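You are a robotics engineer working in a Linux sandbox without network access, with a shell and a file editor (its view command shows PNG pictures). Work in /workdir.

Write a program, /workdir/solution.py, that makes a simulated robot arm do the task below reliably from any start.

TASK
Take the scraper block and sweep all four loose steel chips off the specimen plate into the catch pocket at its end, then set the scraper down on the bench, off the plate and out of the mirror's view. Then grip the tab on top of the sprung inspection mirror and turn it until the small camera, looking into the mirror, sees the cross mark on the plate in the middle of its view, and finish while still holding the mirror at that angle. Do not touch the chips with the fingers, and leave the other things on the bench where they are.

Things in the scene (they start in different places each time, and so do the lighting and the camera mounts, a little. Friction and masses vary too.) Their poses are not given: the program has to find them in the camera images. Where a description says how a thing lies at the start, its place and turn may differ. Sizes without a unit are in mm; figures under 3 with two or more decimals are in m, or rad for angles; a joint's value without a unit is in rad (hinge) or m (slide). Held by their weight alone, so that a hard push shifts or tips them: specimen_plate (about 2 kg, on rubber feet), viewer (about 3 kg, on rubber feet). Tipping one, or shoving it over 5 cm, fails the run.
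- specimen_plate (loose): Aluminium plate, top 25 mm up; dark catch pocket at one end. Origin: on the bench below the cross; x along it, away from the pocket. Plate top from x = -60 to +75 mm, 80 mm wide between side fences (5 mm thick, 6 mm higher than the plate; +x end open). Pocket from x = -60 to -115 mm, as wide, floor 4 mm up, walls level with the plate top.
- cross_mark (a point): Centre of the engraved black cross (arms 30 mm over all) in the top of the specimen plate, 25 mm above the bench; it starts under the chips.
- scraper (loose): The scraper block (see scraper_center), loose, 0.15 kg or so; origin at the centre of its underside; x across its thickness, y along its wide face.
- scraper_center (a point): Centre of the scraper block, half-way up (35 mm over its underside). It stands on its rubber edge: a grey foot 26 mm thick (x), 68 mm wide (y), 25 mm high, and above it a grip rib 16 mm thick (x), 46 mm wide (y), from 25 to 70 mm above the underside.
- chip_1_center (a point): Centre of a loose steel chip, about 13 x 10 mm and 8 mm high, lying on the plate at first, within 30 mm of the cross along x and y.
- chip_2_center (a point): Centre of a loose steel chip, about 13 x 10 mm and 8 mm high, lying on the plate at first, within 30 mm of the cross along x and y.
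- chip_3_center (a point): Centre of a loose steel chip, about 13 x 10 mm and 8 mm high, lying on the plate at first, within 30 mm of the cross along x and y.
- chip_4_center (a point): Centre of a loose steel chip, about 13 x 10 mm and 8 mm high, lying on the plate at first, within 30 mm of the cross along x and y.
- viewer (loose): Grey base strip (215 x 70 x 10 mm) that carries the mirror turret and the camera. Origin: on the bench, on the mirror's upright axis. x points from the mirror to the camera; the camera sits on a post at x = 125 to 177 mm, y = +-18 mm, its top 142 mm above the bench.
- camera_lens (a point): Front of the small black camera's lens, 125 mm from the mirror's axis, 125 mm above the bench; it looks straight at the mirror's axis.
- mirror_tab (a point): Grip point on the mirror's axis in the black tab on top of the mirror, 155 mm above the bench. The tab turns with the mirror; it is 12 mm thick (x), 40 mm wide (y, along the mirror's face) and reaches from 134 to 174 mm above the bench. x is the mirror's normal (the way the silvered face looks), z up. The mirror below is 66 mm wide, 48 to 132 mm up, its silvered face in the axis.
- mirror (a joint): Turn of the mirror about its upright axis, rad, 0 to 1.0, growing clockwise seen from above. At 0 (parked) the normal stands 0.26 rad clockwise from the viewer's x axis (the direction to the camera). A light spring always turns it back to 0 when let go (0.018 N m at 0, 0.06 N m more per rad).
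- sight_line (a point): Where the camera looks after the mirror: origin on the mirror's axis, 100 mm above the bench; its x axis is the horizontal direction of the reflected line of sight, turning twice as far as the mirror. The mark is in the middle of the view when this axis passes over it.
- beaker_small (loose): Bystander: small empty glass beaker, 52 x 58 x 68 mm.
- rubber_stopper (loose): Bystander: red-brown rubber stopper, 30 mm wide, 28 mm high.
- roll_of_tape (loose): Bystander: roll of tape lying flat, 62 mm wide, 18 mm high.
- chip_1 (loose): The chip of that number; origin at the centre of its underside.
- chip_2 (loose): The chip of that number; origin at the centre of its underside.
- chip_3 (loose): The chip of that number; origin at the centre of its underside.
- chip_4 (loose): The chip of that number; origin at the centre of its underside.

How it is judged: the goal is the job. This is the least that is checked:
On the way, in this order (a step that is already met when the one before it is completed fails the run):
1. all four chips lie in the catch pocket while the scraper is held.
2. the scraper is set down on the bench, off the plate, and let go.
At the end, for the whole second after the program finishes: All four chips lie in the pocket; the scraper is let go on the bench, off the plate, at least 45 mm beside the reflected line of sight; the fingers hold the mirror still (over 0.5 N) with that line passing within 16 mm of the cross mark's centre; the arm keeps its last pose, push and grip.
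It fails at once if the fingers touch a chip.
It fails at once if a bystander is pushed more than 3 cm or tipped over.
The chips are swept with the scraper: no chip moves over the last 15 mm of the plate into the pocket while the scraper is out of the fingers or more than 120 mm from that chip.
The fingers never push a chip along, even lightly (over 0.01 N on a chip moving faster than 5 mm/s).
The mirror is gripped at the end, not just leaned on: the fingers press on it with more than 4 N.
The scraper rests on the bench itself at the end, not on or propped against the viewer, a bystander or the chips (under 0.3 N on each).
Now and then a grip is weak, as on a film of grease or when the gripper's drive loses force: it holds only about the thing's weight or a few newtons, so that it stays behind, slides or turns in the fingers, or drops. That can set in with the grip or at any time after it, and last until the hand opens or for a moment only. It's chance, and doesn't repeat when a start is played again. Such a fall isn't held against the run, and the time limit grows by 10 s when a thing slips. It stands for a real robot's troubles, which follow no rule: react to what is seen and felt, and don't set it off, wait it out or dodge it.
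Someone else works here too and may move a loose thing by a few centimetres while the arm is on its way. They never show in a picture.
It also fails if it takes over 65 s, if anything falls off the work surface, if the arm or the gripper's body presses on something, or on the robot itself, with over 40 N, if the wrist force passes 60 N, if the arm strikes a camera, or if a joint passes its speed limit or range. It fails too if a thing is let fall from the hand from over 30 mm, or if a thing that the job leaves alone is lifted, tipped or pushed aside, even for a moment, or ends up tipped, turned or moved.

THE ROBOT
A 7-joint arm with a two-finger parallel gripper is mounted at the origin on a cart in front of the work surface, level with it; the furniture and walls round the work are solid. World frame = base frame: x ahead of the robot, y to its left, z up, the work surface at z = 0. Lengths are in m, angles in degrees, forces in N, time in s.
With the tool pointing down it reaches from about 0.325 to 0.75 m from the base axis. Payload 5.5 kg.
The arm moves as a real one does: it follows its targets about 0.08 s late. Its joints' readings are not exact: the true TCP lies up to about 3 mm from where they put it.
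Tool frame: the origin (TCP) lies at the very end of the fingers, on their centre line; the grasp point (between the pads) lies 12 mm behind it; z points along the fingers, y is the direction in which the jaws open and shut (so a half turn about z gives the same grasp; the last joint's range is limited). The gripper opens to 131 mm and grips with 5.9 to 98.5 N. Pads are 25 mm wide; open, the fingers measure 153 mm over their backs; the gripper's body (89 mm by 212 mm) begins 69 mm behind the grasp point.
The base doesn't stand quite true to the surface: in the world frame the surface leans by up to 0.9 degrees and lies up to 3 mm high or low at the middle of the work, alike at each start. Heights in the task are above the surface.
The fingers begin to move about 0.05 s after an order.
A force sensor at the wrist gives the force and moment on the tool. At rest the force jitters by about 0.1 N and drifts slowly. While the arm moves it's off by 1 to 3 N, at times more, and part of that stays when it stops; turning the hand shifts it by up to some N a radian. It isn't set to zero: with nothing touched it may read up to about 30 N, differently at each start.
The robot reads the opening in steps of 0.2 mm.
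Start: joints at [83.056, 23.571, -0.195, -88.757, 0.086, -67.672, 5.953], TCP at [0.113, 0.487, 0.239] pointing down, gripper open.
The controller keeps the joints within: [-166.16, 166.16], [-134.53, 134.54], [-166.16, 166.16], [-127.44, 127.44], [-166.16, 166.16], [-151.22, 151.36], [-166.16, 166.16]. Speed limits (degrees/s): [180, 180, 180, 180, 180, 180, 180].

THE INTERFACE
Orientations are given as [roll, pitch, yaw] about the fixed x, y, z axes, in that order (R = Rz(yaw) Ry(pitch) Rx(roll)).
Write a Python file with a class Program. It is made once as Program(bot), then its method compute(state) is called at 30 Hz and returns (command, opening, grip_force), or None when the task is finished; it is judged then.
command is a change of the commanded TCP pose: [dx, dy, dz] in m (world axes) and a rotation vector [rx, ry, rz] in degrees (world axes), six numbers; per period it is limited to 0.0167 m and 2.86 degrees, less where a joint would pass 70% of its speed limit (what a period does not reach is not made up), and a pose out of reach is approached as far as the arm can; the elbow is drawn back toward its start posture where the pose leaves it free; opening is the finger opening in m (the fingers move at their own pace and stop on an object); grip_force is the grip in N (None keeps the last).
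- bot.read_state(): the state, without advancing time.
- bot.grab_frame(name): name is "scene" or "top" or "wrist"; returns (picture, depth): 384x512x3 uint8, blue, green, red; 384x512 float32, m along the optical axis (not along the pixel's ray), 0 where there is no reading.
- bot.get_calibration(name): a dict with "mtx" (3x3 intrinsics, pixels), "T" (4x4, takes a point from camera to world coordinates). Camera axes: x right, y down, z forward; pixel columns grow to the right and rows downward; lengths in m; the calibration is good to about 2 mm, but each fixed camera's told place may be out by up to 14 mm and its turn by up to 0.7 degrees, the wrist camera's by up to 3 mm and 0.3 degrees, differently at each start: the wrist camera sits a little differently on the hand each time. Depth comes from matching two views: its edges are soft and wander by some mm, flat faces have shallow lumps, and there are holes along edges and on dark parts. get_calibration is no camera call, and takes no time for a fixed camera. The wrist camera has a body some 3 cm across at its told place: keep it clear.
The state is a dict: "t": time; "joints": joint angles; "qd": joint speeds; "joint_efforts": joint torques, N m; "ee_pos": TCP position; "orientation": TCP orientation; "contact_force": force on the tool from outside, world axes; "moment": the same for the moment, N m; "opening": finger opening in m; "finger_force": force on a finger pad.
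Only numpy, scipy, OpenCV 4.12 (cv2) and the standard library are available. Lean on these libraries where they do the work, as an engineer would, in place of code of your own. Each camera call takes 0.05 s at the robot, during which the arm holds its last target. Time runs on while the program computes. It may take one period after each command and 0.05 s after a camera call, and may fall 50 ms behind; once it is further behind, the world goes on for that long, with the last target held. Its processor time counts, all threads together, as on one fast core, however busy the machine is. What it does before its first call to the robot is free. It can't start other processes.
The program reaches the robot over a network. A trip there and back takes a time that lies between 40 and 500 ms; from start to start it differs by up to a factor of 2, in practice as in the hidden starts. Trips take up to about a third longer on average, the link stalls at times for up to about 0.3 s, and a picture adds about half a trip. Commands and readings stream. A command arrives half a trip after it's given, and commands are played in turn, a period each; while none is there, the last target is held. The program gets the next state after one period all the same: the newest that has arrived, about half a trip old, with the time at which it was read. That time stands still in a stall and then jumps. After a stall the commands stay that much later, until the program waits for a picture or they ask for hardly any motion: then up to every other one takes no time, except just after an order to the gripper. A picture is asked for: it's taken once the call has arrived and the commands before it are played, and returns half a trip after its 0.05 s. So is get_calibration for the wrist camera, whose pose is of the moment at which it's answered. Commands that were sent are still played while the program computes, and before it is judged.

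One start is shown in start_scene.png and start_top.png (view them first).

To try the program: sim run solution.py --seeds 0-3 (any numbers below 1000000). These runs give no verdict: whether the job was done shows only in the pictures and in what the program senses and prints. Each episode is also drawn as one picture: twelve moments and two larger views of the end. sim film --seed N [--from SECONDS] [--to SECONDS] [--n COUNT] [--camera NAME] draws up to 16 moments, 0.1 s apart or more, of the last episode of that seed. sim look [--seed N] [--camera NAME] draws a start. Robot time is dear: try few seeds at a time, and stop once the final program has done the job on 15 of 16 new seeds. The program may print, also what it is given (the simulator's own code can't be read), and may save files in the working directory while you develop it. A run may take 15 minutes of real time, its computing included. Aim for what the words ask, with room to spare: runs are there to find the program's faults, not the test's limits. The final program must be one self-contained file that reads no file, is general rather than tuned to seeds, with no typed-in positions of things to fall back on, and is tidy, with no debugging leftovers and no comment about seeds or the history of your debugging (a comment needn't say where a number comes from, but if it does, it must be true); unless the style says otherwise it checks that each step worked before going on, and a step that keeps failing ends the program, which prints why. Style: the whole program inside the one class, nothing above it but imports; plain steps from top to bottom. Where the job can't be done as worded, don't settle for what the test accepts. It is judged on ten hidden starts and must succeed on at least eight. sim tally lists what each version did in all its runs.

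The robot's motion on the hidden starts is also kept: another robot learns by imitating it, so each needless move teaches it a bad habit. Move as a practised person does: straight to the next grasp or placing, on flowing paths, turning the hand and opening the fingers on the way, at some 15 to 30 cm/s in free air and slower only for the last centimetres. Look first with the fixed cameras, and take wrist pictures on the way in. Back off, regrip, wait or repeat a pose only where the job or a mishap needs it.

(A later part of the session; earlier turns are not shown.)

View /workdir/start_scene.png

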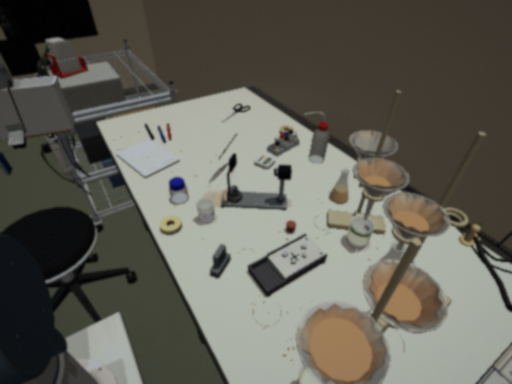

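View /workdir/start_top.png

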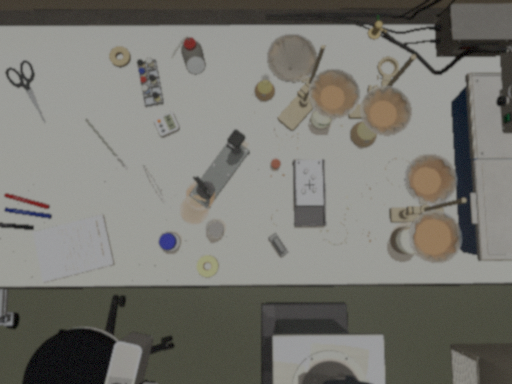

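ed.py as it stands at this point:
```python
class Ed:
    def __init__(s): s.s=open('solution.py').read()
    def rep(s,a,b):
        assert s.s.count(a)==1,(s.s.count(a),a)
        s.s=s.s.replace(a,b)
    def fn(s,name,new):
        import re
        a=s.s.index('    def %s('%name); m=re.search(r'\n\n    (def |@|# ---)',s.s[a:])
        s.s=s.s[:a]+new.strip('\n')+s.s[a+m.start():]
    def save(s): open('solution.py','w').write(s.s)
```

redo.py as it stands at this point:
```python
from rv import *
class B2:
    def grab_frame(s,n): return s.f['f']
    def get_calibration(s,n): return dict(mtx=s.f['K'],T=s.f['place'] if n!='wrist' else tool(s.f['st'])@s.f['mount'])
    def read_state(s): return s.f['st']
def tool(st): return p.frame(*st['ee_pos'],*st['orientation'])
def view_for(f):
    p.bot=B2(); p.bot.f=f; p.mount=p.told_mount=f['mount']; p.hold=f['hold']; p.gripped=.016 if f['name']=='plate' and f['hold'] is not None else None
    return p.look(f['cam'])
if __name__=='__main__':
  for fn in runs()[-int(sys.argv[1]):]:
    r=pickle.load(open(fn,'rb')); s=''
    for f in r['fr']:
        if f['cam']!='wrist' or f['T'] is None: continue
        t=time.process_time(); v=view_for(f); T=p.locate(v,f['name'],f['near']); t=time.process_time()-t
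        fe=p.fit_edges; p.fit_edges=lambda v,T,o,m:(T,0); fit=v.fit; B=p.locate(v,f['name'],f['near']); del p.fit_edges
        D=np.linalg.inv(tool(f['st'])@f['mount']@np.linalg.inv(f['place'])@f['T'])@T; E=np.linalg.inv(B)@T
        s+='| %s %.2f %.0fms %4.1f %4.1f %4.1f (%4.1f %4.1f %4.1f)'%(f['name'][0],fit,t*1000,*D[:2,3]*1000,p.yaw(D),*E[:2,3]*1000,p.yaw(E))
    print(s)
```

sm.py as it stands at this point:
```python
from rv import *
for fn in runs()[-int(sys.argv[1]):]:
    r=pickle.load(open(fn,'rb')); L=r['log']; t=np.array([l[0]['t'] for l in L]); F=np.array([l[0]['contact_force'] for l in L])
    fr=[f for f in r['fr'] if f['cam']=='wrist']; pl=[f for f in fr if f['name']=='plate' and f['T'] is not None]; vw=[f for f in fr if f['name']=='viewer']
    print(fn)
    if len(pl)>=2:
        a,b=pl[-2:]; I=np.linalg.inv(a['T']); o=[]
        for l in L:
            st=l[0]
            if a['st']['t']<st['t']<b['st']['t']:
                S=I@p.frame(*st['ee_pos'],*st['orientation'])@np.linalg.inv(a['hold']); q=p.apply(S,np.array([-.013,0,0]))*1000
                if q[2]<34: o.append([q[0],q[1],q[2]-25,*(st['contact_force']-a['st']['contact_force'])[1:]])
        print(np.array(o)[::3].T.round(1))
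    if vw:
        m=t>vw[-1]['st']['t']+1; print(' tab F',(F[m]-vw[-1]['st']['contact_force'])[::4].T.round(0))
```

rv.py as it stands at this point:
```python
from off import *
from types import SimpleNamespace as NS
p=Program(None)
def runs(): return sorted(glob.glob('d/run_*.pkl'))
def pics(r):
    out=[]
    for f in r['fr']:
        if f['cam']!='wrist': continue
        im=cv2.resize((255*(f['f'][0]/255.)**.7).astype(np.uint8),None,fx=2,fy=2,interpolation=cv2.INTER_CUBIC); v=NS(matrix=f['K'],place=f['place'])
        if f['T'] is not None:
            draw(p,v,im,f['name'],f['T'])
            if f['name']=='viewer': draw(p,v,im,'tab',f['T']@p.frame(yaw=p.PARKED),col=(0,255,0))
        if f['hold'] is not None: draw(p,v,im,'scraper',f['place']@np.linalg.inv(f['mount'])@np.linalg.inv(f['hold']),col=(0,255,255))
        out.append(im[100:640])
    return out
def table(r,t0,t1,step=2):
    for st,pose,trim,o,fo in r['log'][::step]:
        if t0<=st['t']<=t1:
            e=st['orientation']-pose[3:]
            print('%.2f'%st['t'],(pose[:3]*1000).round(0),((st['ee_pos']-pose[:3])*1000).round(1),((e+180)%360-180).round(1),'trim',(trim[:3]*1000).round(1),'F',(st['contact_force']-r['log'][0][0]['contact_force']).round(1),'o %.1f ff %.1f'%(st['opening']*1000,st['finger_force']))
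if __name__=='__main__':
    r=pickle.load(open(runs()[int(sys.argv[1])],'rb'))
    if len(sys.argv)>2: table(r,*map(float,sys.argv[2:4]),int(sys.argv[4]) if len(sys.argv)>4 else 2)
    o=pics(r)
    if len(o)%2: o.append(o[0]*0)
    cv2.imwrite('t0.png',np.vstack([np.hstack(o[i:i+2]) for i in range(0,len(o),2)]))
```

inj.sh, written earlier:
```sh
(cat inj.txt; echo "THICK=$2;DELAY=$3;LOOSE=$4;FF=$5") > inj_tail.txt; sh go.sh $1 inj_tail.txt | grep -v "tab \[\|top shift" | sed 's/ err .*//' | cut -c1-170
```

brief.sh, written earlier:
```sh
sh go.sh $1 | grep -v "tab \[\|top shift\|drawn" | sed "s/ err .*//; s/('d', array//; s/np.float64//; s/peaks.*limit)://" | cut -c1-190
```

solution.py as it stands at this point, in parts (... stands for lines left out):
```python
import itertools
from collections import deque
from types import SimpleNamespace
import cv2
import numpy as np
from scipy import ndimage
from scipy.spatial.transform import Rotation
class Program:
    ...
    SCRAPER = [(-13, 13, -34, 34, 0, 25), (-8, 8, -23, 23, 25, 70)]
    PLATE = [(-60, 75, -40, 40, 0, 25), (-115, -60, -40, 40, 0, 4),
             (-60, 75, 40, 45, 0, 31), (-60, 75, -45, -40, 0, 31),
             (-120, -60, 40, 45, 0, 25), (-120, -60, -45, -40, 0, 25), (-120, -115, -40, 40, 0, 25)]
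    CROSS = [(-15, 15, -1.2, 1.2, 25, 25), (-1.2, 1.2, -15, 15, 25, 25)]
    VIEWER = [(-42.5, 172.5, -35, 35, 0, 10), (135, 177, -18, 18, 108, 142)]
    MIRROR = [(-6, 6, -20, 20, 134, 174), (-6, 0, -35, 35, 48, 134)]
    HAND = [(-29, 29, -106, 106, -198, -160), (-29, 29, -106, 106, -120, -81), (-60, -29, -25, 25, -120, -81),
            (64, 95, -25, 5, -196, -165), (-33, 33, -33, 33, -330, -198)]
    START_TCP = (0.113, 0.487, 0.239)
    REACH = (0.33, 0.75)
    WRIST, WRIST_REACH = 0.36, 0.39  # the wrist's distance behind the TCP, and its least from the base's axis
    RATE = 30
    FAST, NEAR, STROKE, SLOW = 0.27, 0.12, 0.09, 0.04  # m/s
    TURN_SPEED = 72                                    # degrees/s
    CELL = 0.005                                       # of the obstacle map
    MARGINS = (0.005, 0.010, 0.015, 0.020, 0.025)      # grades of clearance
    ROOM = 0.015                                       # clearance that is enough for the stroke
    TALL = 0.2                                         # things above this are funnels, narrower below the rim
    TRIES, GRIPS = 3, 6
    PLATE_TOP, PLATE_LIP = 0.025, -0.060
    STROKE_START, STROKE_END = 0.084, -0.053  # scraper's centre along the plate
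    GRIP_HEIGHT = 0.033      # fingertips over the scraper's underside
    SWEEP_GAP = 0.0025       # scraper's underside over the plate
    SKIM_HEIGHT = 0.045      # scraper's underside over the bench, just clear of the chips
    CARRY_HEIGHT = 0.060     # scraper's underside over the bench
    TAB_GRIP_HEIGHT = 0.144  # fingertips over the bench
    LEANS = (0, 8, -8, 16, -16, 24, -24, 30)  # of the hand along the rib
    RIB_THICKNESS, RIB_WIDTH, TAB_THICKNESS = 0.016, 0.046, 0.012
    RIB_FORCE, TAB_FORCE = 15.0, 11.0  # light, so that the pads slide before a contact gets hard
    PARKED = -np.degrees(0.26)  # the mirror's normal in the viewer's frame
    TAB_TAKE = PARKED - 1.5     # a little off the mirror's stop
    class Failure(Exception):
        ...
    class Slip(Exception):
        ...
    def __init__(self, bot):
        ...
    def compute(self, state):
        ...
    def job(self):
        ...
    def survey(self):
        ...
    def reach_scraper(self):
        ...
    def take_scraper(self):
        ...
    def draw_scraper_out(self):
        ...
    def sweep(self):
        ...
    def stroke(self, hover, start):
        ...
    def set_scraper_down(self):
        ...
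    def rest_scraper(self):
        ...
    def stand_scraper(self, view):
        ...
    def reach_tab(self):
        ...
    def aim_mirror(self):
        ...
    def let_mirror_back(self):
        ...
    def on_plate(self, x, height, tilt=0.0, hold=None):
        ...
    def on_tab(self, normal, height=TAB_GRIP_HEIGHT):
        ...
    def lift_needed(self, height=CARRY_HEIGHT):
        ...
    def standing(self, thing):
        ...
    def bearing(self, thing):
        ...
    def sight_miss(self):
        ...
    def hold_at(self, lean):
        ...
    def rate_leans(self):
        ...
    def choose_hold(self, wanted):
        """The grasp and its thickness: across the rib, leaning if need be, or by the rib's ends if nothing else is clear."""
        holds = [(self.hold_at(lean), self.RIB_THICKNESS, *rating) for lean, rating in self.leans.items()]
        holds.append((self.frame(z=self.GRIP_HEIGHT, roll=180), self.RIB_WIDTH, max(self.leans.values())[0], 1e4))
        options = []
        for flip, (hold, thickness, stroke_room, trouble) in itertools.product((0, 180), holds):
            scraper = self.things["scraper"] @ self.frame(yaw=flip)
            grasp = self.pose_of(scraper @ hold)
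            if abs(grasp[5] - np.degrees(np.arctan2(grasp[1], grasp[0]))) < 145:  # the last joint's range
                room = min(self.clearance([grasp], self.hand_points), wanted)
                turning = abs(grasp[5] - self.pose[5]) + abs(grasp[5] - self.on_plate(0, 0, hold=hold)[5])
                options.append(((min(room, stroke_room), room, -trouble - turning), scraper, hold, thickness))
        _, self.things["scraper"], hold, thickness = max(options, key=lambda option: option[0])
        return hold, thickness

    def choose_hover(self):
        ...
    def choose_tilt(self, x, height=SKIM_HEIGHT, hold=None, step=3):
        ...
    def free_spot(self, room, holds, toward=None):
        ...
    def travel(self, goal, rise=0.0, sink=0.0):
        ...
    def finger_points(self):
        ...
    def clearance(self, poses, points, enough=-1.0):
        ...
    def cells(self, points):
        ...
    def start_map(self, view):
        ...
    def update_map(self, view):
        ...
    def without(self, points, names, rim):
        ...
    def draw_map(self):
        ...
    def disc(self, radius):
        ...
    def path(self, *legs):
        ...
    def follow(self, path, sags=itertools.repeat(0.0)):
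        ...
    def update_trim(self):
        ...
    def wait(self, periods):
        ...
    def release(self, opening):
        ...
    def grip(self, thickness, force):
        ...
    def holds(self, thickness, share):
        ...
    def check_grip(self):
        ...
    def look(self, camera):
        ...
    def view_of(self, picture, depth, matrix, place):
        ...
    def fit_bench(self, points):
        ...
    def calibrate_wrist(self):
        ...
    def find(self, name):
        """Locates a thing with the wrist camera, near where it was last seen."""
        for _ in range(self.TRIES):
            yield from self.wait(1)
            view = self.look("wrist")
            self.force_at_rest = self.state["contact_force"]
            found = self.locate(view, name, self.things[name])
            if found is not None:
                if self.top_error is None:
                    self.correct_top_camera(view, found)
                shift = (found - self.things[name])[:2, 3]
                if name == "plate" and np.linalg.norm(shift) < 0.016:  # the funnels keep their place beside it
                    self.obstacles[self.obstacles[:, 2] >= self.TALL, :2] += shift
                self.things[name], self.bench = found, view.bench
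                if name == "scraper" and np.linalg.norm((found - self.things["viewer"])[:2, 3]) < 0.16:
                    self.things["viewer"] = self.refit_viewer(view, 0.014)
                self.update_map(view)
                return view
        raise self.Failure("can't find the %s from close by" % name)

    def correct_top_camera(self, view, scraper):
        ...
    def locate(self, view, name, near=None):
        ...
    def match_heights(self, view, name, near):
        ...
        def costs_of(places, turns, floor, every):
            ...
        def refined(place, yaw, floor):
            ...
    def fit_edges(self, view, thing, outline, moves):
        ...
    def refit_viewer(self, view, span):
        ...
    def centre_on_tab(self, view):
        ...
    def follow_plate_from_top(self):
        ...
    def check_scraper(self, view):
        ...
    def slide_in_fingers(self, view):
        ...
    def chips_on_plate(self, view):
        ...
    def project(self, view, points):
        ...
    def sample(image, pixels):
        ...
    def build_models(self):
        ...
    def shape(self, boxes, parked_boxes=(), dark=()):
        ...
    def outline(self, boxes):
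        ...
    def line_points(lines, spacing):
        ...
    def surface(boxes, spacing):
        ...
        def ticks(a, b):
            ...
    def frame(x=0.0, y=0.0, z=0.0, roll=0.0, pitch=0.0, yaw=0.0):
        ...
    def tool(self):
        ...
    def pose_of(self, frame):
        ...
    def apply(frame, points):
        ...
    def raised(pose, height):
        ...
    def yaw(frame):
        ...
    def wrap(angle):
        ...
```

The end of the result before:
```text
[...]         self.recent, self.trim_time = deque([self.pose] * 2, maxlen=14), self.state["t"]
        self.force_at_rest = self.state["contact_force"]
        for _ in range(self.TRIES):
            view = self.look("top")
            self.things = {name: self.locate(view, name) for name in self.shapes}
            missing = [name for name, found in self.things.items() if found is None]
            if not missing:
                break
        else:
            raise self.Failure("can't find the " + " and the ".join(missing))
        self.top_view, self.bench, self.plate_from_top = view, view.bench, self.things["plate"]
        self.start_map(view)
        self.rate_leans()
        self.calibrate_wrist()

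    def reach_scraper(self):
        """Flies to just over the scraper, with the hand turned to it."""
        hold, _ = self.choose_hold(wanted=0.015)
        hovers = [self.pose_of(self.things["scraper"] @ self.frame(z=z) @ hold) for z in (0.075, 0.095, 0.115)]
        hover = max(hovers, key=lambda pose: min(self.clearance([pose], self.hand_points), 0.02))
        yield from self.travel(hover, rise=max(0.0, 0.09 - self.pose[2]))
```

```bash
cd /workdir && python - <<'E'
from ed import Ed
e=Ed()
e.rep('"""The grasp and its thickness: across the rib, leaning if need be, or by the rib\'s ends if nothing else is clear."""','"""The grasp and its thickness: across the rib, leaning if need be, or by its ends if nothing else is clear."""')
e.save()
E
sh inj.sh 26 .016 6.9 4 4.7
```

```text
seed 26: ran (21.74 s, 0.71 s of it while the program computed)
  peaks (forces smoothed over 0.04 s; joint_speed as a share of its limit): {'wrist_N': 24.03, 'joint_speed': 0.46}
  printed:
    2.5 wrist scraper f0.60 ('d', array([13.9, -8. ,  8.8]), np.float64(-1.2))
    6.5 wrist plate f0.67 ('d', array([11.2,  7.6,  0.3]), np.float64(0.3))
      rib [-1.1 -0.5 -1. ]
      chips [49.0, -39.0, 14.0]
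      stroke -0.005 0.076 [(18, 0.015), (0, 0.015), (0, 0.015)]
    10.7 wrist plate f0.66 ('d', array([ 0.3, -0.7,  0. ]), np.float64(0.1))
      chips []
      rib [-1.6  0.  -1. ]
    INJECT 10.9417 [531.1  17.1  80.3]
    Scraper: the grip has gone weak; taking it again.
      rib [ -1.6 -25.   -1. ]
    12.7 wrist scraper f0.48 ('d', array([-3.5,  0.4,  0.5]), np.float64(-0.3))
    15.9 wrist scraper f0.69 ('d', array([-0.5, -0.2,  0.1]), np.float64(0.0))
    17.8 wrist viewer f0.66 ('d', array([5.9, 9.7, 1.1]), np.float64(0.4))
    18.0 top plate f0.50 ('d', array([-0. , -0. ,  0.1]), np.float64(0.0))
      refit [0.2 0.8] 0.00
    Done: chips in the pocket, scraper on the bench, mirror held on the cross.
    miss mm 0.1 open 0.01188 ff 11.0 t 20.375
seed 26 drawn, picture: /workdir/pics/film_55_26.png
1 run
```

```bash
cd /workdir && export OMP_NUM_THREADS=1 && cat > ts2.py <<'E'
from redo import *
def vf(f):
    p.command=p.pose_of(tool(f['st'])); return view_for(f)
shifts = np.mgrid[-6:7, -6:7].reshape(2, -1).T
def cm(top,view,mask,step=5,cap=.04,sc=.02,blur=0,lo=-.01):
    far = top.points[top.seen]
    near = view.points[::step, ::step][view.solid[::step, ::step]]
    near = near[near[:, 2] > lo]
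    near=near[np.linalg.norm(near[:,:2]-mask[1],axis=1)>.045]
    far=far[np.linalg.norm(far[:,:2]-mask[0],axis=1)>.045]
    heights = np.full((200,340), np.nan, np.float32)
    heights[p.cells(far)] = np.clip(far[:, 2], 0, cap)
    rows, columns = p.cells(near)
    index = rows * heights.shape[1] + columns - (shifts @ (heights.shape[1], 1))[:, None]
    errors = np.minimum(((heights.take(index, mode="clip") - np.clip(near[:, 2], 0, cap)) / sc) ** 2, 1)
    return np.nanmean(errors,axis=1)
def cmc(top,view,mask,cell=.0025):
    # colour of the bench-level and raised points
    def cells(P): return tuple(np.clip((P[:,:2]+(0,.85))/cell,0,(399,679)).astype(int).T)
    pass
R=[];seen=set()
for fn in runs():
    r=pickle.load(open(fn,'rb')); F=r['fr']
    g=lambda c,n:[f for f in F if f['cam']==c and f['name']==n and f['T'] is not None]
    if not (g('wrist','plate') and g('wrist','viewer')): continue
    d={n:(g('wrist',n)[0]['T']-g('top',n)[0]['T'])[:2,3]*1000 for n in ('scraper','plate','viewer')}
    F[0]['mount']=F[3]['mount']; top=vf(F[0]); w=vf(F[3]); m=(F[0]['T'][:2,3],F[3]['T'][:2,3])
    o=[]
    for kw,pr in ((dict(),0),(dict(),2e-4),(dict(cap=.02,sc=.01),1e-4),(dict(cap=.012,sc=.008),1e-4),(dict(cap=.08,sc=.04),1e-4)):
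        c=cm(top,w,m,**kw); o.append(shifts[np.argmin(c+pr*(shifts**2).sum(1))]*5)
    R.append([np.linalg.norm(x-d['plate']) for x in o]+[np.linalg.norm(d['plate'])])
    print(fn[-10:],*[(n[0],v.round().tolist()) for n,v in d.items()],*o)
R=np.array(R); print(R.mean(0),R.max(0))
o=pics(r); cv2.imwrite('t0.png',np.hstack([o[0],cv2.resize(F[0]['f'][0],(720,540))]))
E
python ts2.py
```

View /workdir/t0.png

```text
998793.pkl ('s', [9.0, -15.0]) ('p', [14.0, -19.0]) ('v', [9.0, -15.0]) [  5 -20] [  5 -20] [  5 -15] [  5 -15] [  5 -20]
666551.pkl ('s', [1.0, 10.0]) ('p', [4.0, 4.0]) ('v', [2.0, 7.0]) [-5  5] [-5  5] [-5  5] [0 5] [-5 10]
074697.pkl ('s', [-3.0, 0.0]) ('p', [-1.0, -1.0]) ('v', [-3.0, 2.0]) [-5  0] [-5  0] [-10   0] [-15   0] [ 0 10]
012110.pkl ('s', [-32.0, -16.0]) ('p', [-7.0, -7.0]) ('v', [-13.0, -2.0]) [-20 -10] [-20 -10] [-20 -10] [-15 -10] [-20 -10]
453848.pkl ('s', [13.0, 17.0]) ('p', [6.0, 7.0]) ('v', [2.0, 9.0]) [ 0 10] [ 0 10] [ 0 10] [ 0 10] [-5 10]
077521.pkl ('s', [-14.0, 34.0]) ('p', [-4.0, 11.0]) ('v', [1.0, 15.0]) [ 0 15] [ 0 15] [ 0 15] [ 0 10] [10 15]
088542.pkl ('s', [1.0, 10.0]) ('p', [4.0, 4.0]) ('v', [2.0, 7.0]) [-5  5] [-5  5] [0 5] [0 5] [-5 10]
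247004.pkl ('s', [-3.0, 0.0]) ('p', [-1.0, -2.0]) ('v', [-3.0, 1.0]) [-5  0] [-5  0] [-10   0] [-15   0] [5 5]
869711.pkl ('s', [18.0, 6.0]) ('p', [22.0, -1.0]) ('v', [21.0, 3.0]) [20  0] [20  0] [20  0] [20  0] [20  0]
086442.pkl ('s', [10.0, -3.0]) ('p', [16.0, -5.0]) ('v', [12.0, -2.0]) [10 -5] [10 -5] [10 -5] [ 5 -5] [10 -5]
348988.pkl ('s', [-30.0, -32.0]) ('p', [-8.0, -8.0]) ('v', [-12.0, -5.0]) [-10 -10] [-10 -10] [-10 -10] [-10  -5] [-10 -10]
562148.pkl ('s', [-0.0, -6.0]) ('p', [5.0, -8.0]) ('v', [3.0, -5.0]) [ 0 -5] [ 0 -5] [ 0 -5] [ 0 -5] [ 0 -5]
707543.pkl ('s', [3.0, -9.0]) ('p', [3.0, -13.0]) ('v', [3.0, -10.0]) [  0 -15] [  0 -15] [  0 -15] [  0 -15] [  0 -15]
727742.pkl ('s', [-2.0, -8.0]) ('p', [5.0, -11.0]) ('v', [-0.0, -8.0]) [ -5 -15] [ -5 -15] [ -5 -15] [ -5 -15] [ -5 -15]
702404.pkl ('s', [13.0, -7.0]) ('p', [20.0, -12.0]) ('v', [17.0, -7.0]) [ 10 -10] [ 10 -10] [ 10 -10] [ 10 -10] [  5 -10]
767295.pkl ('s', [13.0, -7.0]) ('p', [20.0, -12.0]) ('v', [16.0, -7.0]) [ 10 -10] [ 10 -10] [ 10 -10] [ 10 -10] [  5 -10]
089356.pkl ('s', [-9.0, -13.0]) ('p', [-6.0, -14.0]) ('v', [-13.0, -9.0]) [-15 -10] [-15 -10] [-15 -15] [-15 -15] [-15 -15]
422646.pkl ('s', [-10.0, -14.0]) ('p', [-7.0, -16.0]) ('v', [-10.0, -13.0]) [-15 -15] [-15 -15] [-10 -15] [-10 -15] [-15 -15]
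910910.pkl ('s', [19.0, 25.0]) ('p', [6.0, 10.0]) ('v', [-1.0, 12.0]) [-5 10] [-5 10] [-10  10] [-10   5] [-5 10]
754908.pkl ('s', [-20.0, -29.0]) ('p', [15.0, -20.0]) ('v', [13.0, -13.0]) [ 10 -20] [ 10 -20] [ 10 -20] [ 10 -20] [ 10 -20]
937879.pkl ('s', [27.0, 5.0]) ('p', [-1.0, -12.0]) ('v', [-5.0, -8.0]) [ -5 -10] [ -5 -10] [ -5 -10] [ -5 -10] [ -5 -10]
774783.pkl ('s', [14.0, 7.0]) ('p', [16.0, -0.0]) ('v', [17.0, 6.0]) [15 10] [15 10] [10 10] [ 5 10] [15 15]
971432.pkl ('s', [-14.0, 32.0]) ('p', [5.0, 14.0]) ('v', [4.0, 15.0]) [ 5 15] [ 5 15] [15 15] [10 15] [ 5 15]
874245.pkl ('s', [2.0, 6.0]) ('p', [9.0, 3.0]) ('v', [6.0, 7.0]) [5 5] [5 5] [5 5] [5 5] [5 5]
224398.pkl ('s', [14.0, -8.0]) ('p', [21.0, -7.0]) ('v', [16.0, -5.0]) [ 10 -15] [ 10 -15] [ 10 -10] [ 10 -10] [ 10 -15]
[ 7.2767  7.2767  7.8096  7.9347  8.97   13.8644] [13.6361 13.6361 15.7458 16.4772 15.116  24.9895]
```

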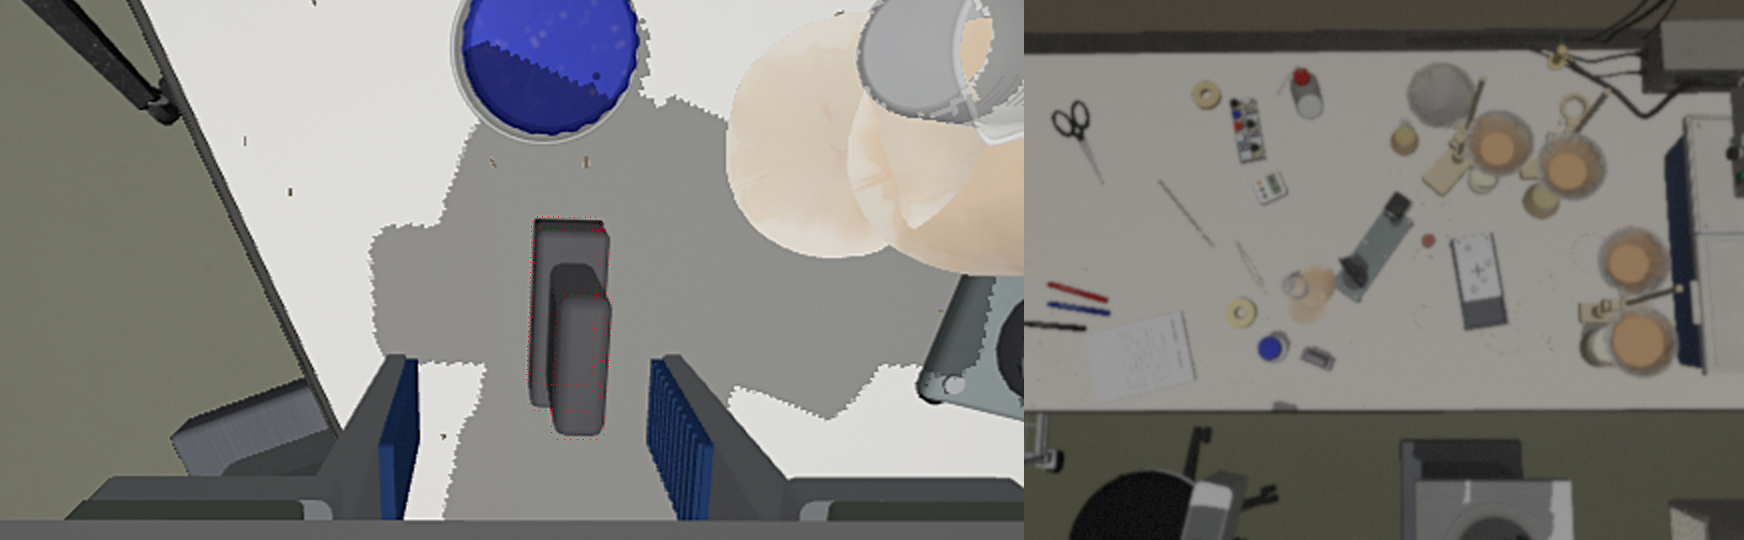

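```bash
cd /workdir && sed -i 's/np.linalg.norm(shift) < 0.016:  # the funnels/np.linalg.norm(shift) < 0.02:  # the funnels/' solution.py && grep -n "the funnels keep" solution.py && sim run solution.py --seeds 27-34 | cut -c1-200
```

```text
697:                if name == "plate" and np.linalg.norm(shift) < 0.02:  # the funnels keep their place beside it
seed 27: ran (18.83 s, 0.61 s of it while the program computed)
  peaks (forces smoothed over 0.04 s; joint_speed as a share of its limit): {'wrist_N': 23.38, 'joint_speed': 0.41}; upsets: ['scraper was moved 32 mm at 1.2 s']
  printed:
    Done: chips in the pocket, scraper on the bench, mirror held on the cross.
seed 28: ran (17.68 s, 1.02 s of it while the program computed)
  peaks (forces smoothed over 0.04 s; joint_speed as a share of its limit): {'wrist_N': 12.27, 'joint_speed': 0.3}
  printed:
    Stopped: the cross is out of the mirror's range
seed 29: ran (18.77 s, 0.69 s of it while the program computed)
  peaks (forces smoothed over 0.04 s; joint_speed as a share of its limit): {'wrist_N': 21.89, 'joint_speed': 0.45}
  printed:
    Done: chips in the pocket, scraper on the bench, mirror held on the cross.
seed 30: ran (21.95 s, 0.68 s of it while the program computed)
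  peaks (forces smoothed over 0.04 s; joint_speed as a share of its limit): {'wrist_N': 23.58, 'joint_speed': 0.54}
  printed:
    Scraper: the grip has gone weak; taking it again.
    Done: chips in the pocket, scraper on the bench, mirror held on the cross.
seed 31: ran (23.59 s, 0.85 s of it while the program computed)
  peaks (forces smoothed over 0.04 s; joint_speed as a share of its limit): {'wrist_N': 28.79, 'joint_speed': 0.41}; upsets: ['scraper was moved 18 mm at 2.0 s']
  printed:
    Scraper: it catches on the plate; taking it again.
    Done: chips in the pocket, scraper on the bench, mirror held on the cross.
seed 32: ran (28.07 s, 0.85 s of it while the program computed)
  peaks (forces smoothed over 0.04 s; joint_speed as a share of its limit): {'wrist_N': 21.76, 'joint_speed': 0.49}
  printed:
    Scraper: the grip has gone weak; looking at it again.
    Done: chips in the pocket, scraper on the bench, mirror held on the cross.
seed 33: ran (18.33 s, 0.69 s of it while the program computed)
  peaks (forces smoothed over 0.04 s; joint_speed as a share of its limit): {'wrist_N': 22.42, 'joint_speed': 0.34}; upsets: ['scraper was moved 18 mm at 2.1 s']
  printed:
    Done: chips in the pocket, scraper on the bench, mirror held on the cross.
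seed 34: ran (20.27 s, 0.66 s of it while the program computed)
  peaks (forces smoothed over 0.04 s; joint_speed as a share of its limit): {'wrist_N': 22.17, 'joint_speed': 0.42}
  printed:
    Done: chips in the pocket, scraper on the bench, mirror held on the cross.
seed 27 drawn, picture: /workdir/pics/film_63_27.png
seed 28 drawn, picture: /workdir/pics/film_63_28.png
seed 29 drawn, picture: /workdir/pics/film_63_29.png
seed 30 drawn, picture: /workdir/pics/film_63_30.png
seed 31 drawn, picture: /workdir/pics/film_63_31.png
seed 32 drawn, picture: /workdir/pics/film_63_32.png
seed 33 drawn, picture: /workdir/pics/film_63_33.png
seed 34 drawn, picture: /workdir/pics/film_63_34.png
8 run
```

View /workdir/pics/film_63_28.png

View /workdir/pics/film_63_31.png

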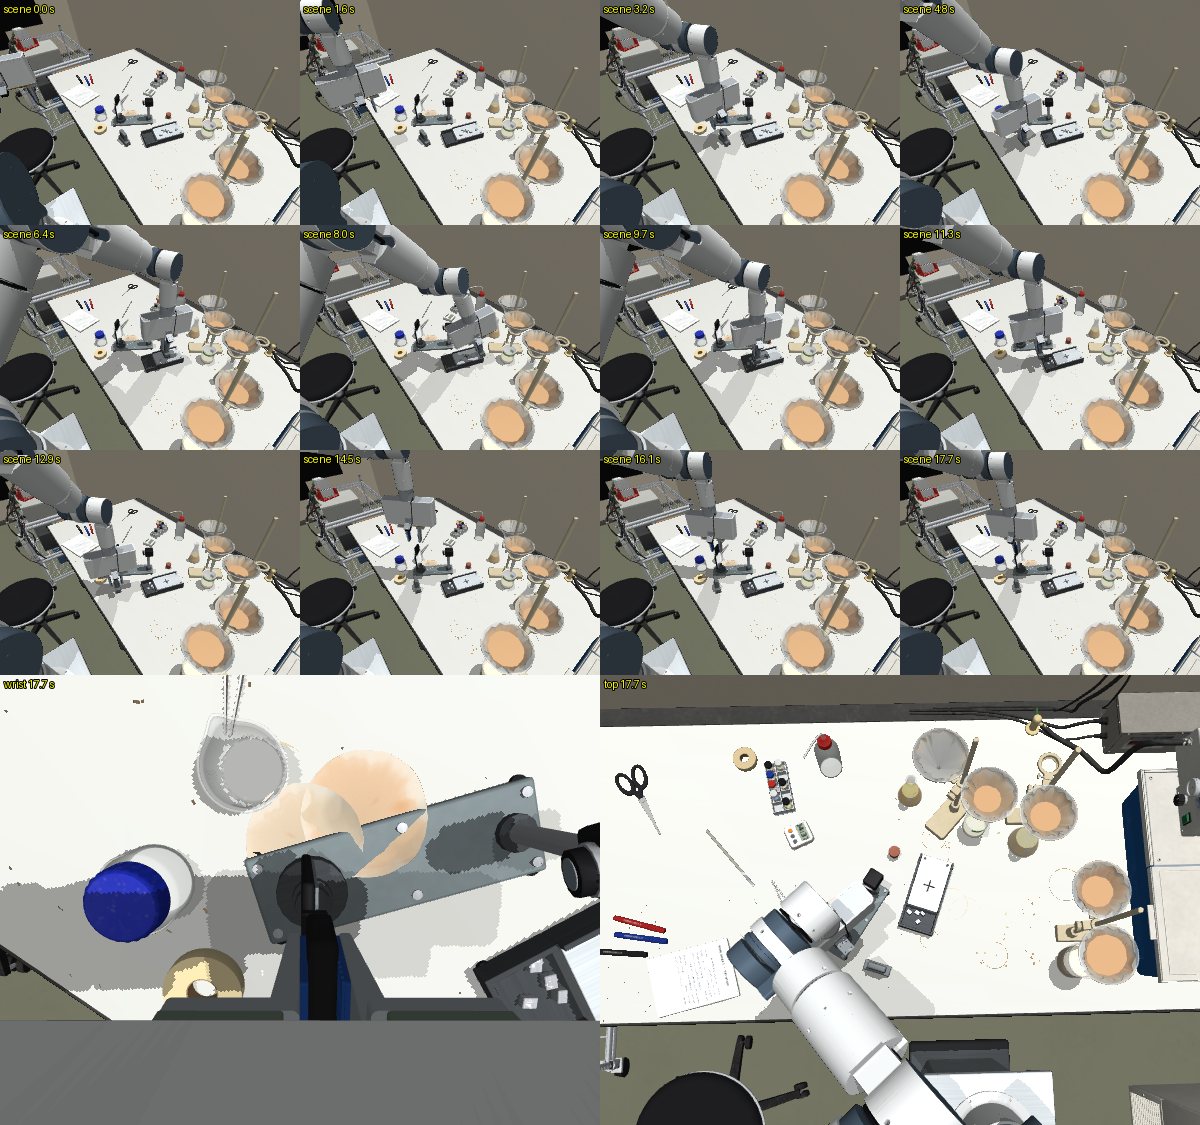

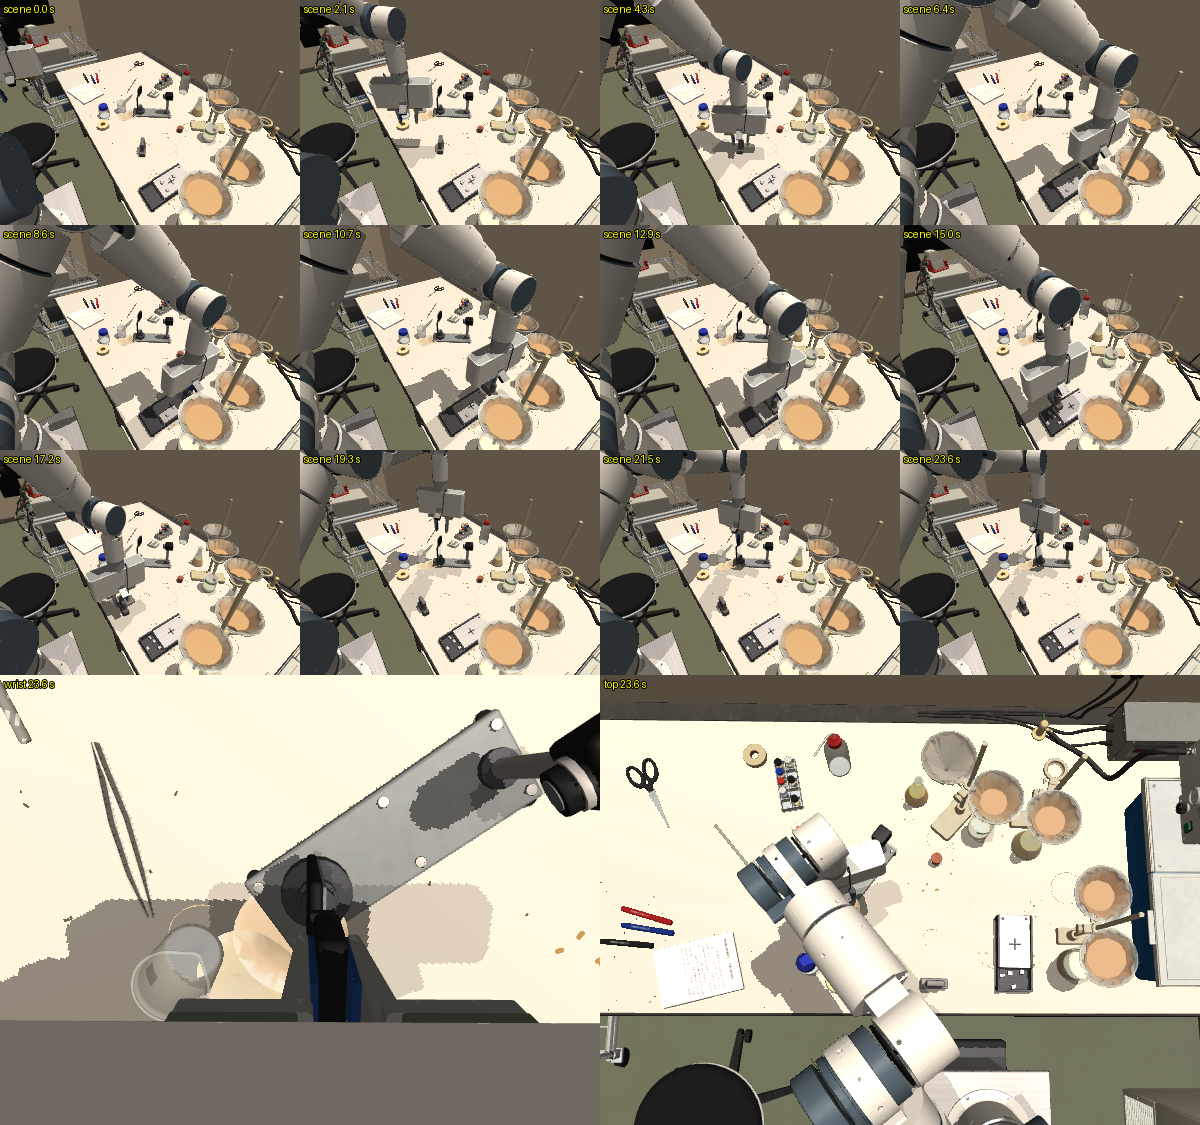

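```bash
cd /workdir && export OMP_NUM_THREADS=1; sh brief.sh 28,31; python sm.py 2; python - <<'E'
from rv import *
seen=set()
for fn in runs():
    r=pickle.load(open(fn,'rb')); T=r['things']
    if any(v is None for v in T.values()): continue
    p.things=T; b=p.bearing(T['plate']); k=round(b)
    if k in seen: continue
    seen.add(k); print(fn[-10:],round(b,1),'joint %.2f'%np.radians(p.PARKED-b/2),'dist %.3f'%np.linalg.norm((T['plate']-T['viewer'])[:2,3]),T['viewer'][:2,3].round(3),round(p.yaw(T['viewer'])))
E
```

```text
seed 28: ran (17.52 s, 0.85 s of it while the program computed)
   {'wrist_N': 9.98, 'joint_speed': 0.37}
  printed:
    2.8 wrist scraper f0.63 ([  3.2, -11.8,   0.5]), (2.0))
      refit [-0.7  1. ] -0.67
    6.1 wrist plate f0.65 ([ 2.7, -2.6,  0.4]), (-0.6))
      rib [-1.6  0.  -1. ]
      chips [49.0, -36.0]
      stroke -0.005 0.076 [(18, 0.015), (0, 0.015), (0, 0.015)]
    10.3 wrist plate f0.66 ([-0.3,  0.7, -0.2]), (-0.0))
      chips []
      rib [-1.7  0.  -2. ]
    12.6 wrist scraper f0.69 ([-0.2, -1.6, -0.2]), (-0.3))
      refit [1.8 0.3] -0.25
    14.6 wrist viewer f0.71 ([-1.3,  2.9, -0.6]), (0.2))
    14.8 top plate f0.50 ([0.2, 0.3, 0.2]), (0.1))
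    Stopped: the cross is out of the mirror's range
    miss mm 29.2 open 0.012045 ff 11.0 t 16.1417
seed 31: ran (19.4 s, 0.6 s of it while the program computed)
   {'wrist_N': 21.07, 'joint_speed': 0.41}; upsets: ['scraper was moved 18 mm at 2.0 s']
  printed:
    3.1 wrist scraper f0.66 ([-13.4,  15.1,  -2.9]), (5.6))
    6.5 wrist plate f0.66 ([-4.2, -4.7, -0.7]), (1.0))
      rib [-1.1  0.  -1. ]
      chips [-32.0, 20.0, 56.0, -33.0]
      stroke 0.084 0.083 [(0, 0.015), (0, 0.015), (0, 0.015)]
    10.2 wrist plate f0.62 ([-0.5, -1. ,  0.5]), (-0.0))
      chips []
      rib [-1.1 -0.5 -1. ]
    13.0 wrist scraper f0.68 ([-1.1, -0.3,  0.1]), (0.3))
    15.1 wrist viewer f0.73 ([-10.9,  -1. ,   0.9]), (0.4))
    15.3 top plate f0.52 ([-0.2, -0.2,  0.3]), (0.5))
      refit [0.4 0.6] 0.00
    Done: chips in the pocket, scraper on the bench, mirror held on the cross.
    miss mm 1.8 open 0.012045 ff 11.0 t 18.0583
2 run
d/run_1799217275750597244.pkl
[[ 63.4  63.3  62.9  60.5  50.4  42.   33.5  24.5  15.1   5.6  -3.6 -12.7 -22.  -31.1 -38.2 -42.6 -51.  -59.3 -63.7 -65.7 -65.4]
 [ -2.1  -2.3  -3.   -3.2  -4.7  -2.4  -2.1  -1.6  -1.2  -0.7   0.1   0.2   0.2   0.4   1.3   3.5   1.    4.3   3.    1.4   0.9]
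 [  8.7   5.9   4.    3.3   0.2   2.3   3.4   3.3   2.2   1.1   1.    1.5   1.9   2.3   3.    5.4   4.7   3.6   3.2   3.4   5.4]
 [ -0.7  -0.3  -0.4  -1.8  -0.2  -0.6   0.1  -1.3  -1.8  -1.4  -1.4  -0.1  -0.2  -0.7  -0.7   0.5  -2.    0.4  -1.   -1.1  -0. ]
 [  0.6   0.5  -0.2   1.7   0.3   0.3   1.1  -0.4   0.1  -0.2   0.6   0.7   0.5   0.9   0.5   0.4   0.3   1.    0.   -0.2  -1.1]]
 tab F [[-0. -0.  1.  0.]
 [-0.  0.  0. -0.]
 [ 0. -1. -1. -0.]]
d/run_1799217276864544212.pkl
[[ 69.8  69.6  68.8  65.7  56.5  48.8  41.3  32.9  23.7  14.6   4.8  -3.2 -12.8 -18.8 -26.4 -36.2 -40.6 -40.6 -40.6 -51.6 -56.1 -63.1 -65.6 -65.4 -69.1]
 [ -0.9  -0.5  -0.1   0.    0.1  -0.2  -0.2  -0.1   0.    0.   -0.   -0.1  -0.1  -0.1   0.2  -0.1  -0.1  -0.1  -0.1  -0.    0.2  -0.2  -0.   -0.    0. ]
 [  8.3   5.1   3.2   2.    1.7   3.7   5.2   4.9   3.2   1.7   1.4   1.9   2.3   2.6   2.2   2.3   2.4   2.4   2.4   2.5   2.    2.2   2.8   4.5   7.6]
 [ -0.6  -0.6  -0.3  -0.1   0.4  -0.3  -0.6  -0.5  -1.2  -0.3  -0.3  -0.5  -0.6  -1.   -1.8  -1.    0.1   0.1   0.1  -0.3  -1.3  -0.6  -0.4  -0.5   0.5]
 [  0.6   0.4   0.4   1.1   0.4  -0.9   0.8   2.4   0.8   1.    0.1   1.5   0.9   0.3   0.4   0.1   1.    1.    1.    0.5   0.4  -0.1   0.9  -0.3  -1.1]]
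 tab F [[-1. -0. -1. -0. -3. -5. -3. -2. -4. -2.  0.  1.  1.  4.]
 [ 1.  0.  1.  0.  1.  0.  1.  2.  1.  3.  4.  3.  3.  4.]
 [ 0.  1.  1.  1.  9. 22. 18. 16. 16. 16. 11.  5.  2. -2.]]
347717.pkl -61.5 joint 0.28 dist 0.276 [0.548 0.39 ] -34
714834.pkl -63.5 joint 0.29 dist 0.273 [0.548 0.385] -34
666551.pkl -57.5 joint 0.24 dist 0.276 [0.537 0.246] -23
074697.pkl -58.1 joint 0.25 dist 0.353 [0.549 0.363] -22
012110.pkl -69.3 joint 0.34 dist 0.479 [0.559 0.382] -29
453848.pkl -64.3 joint 0.30 dist 0.311 [0.53  0.316] -32
077521.pkl -81.6 joint 0.45 dist 0.365 [0.571 0.323] -24
869711.pkl -69.6 joint 0.35 dist 0.241 [0.561 0.208] -24
086442.pkl -79.5 joint 0.43 dist 0.184 [0.58  0.265] -21
348988.pkl -73.6 joint 0.38 dist 0.207 [0.601 0.308] -28
562148.pkl -71.8 joint 0.37 dist 0.340 [0.549 0.261] -28
702404.pkl -66.4 joint 0.32 dist 0.338 [0.527 0.26 ] -36
767295.pkl -66.6 joint 0.32 dist 0.338 [0.527 0.261] -36
374647.pkl -51.0 joint 0.18 dist 0.204 [0.519 0.164] -29
861237.pkl -72.9 joint 0.38 dist 0.451 [0.557 0.342] -32
422646.pkl -58.6 joint 0.25 dist 0.296 [0.512 0.329] -21
910910.pkl -45.3 joint 0.14 dist 0.240 [0.539 0.325] -35
937879.pkl -50.1 joint 0.18 dist 0.209 [0.52  0.166] -29
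774783.pkl -52.0 joint 0.19 dist 0.368 [0.588 0.268] -38
597244.pkl -26.1 joint -0.03 dist 0.262 [0.49  0.362] -34
```

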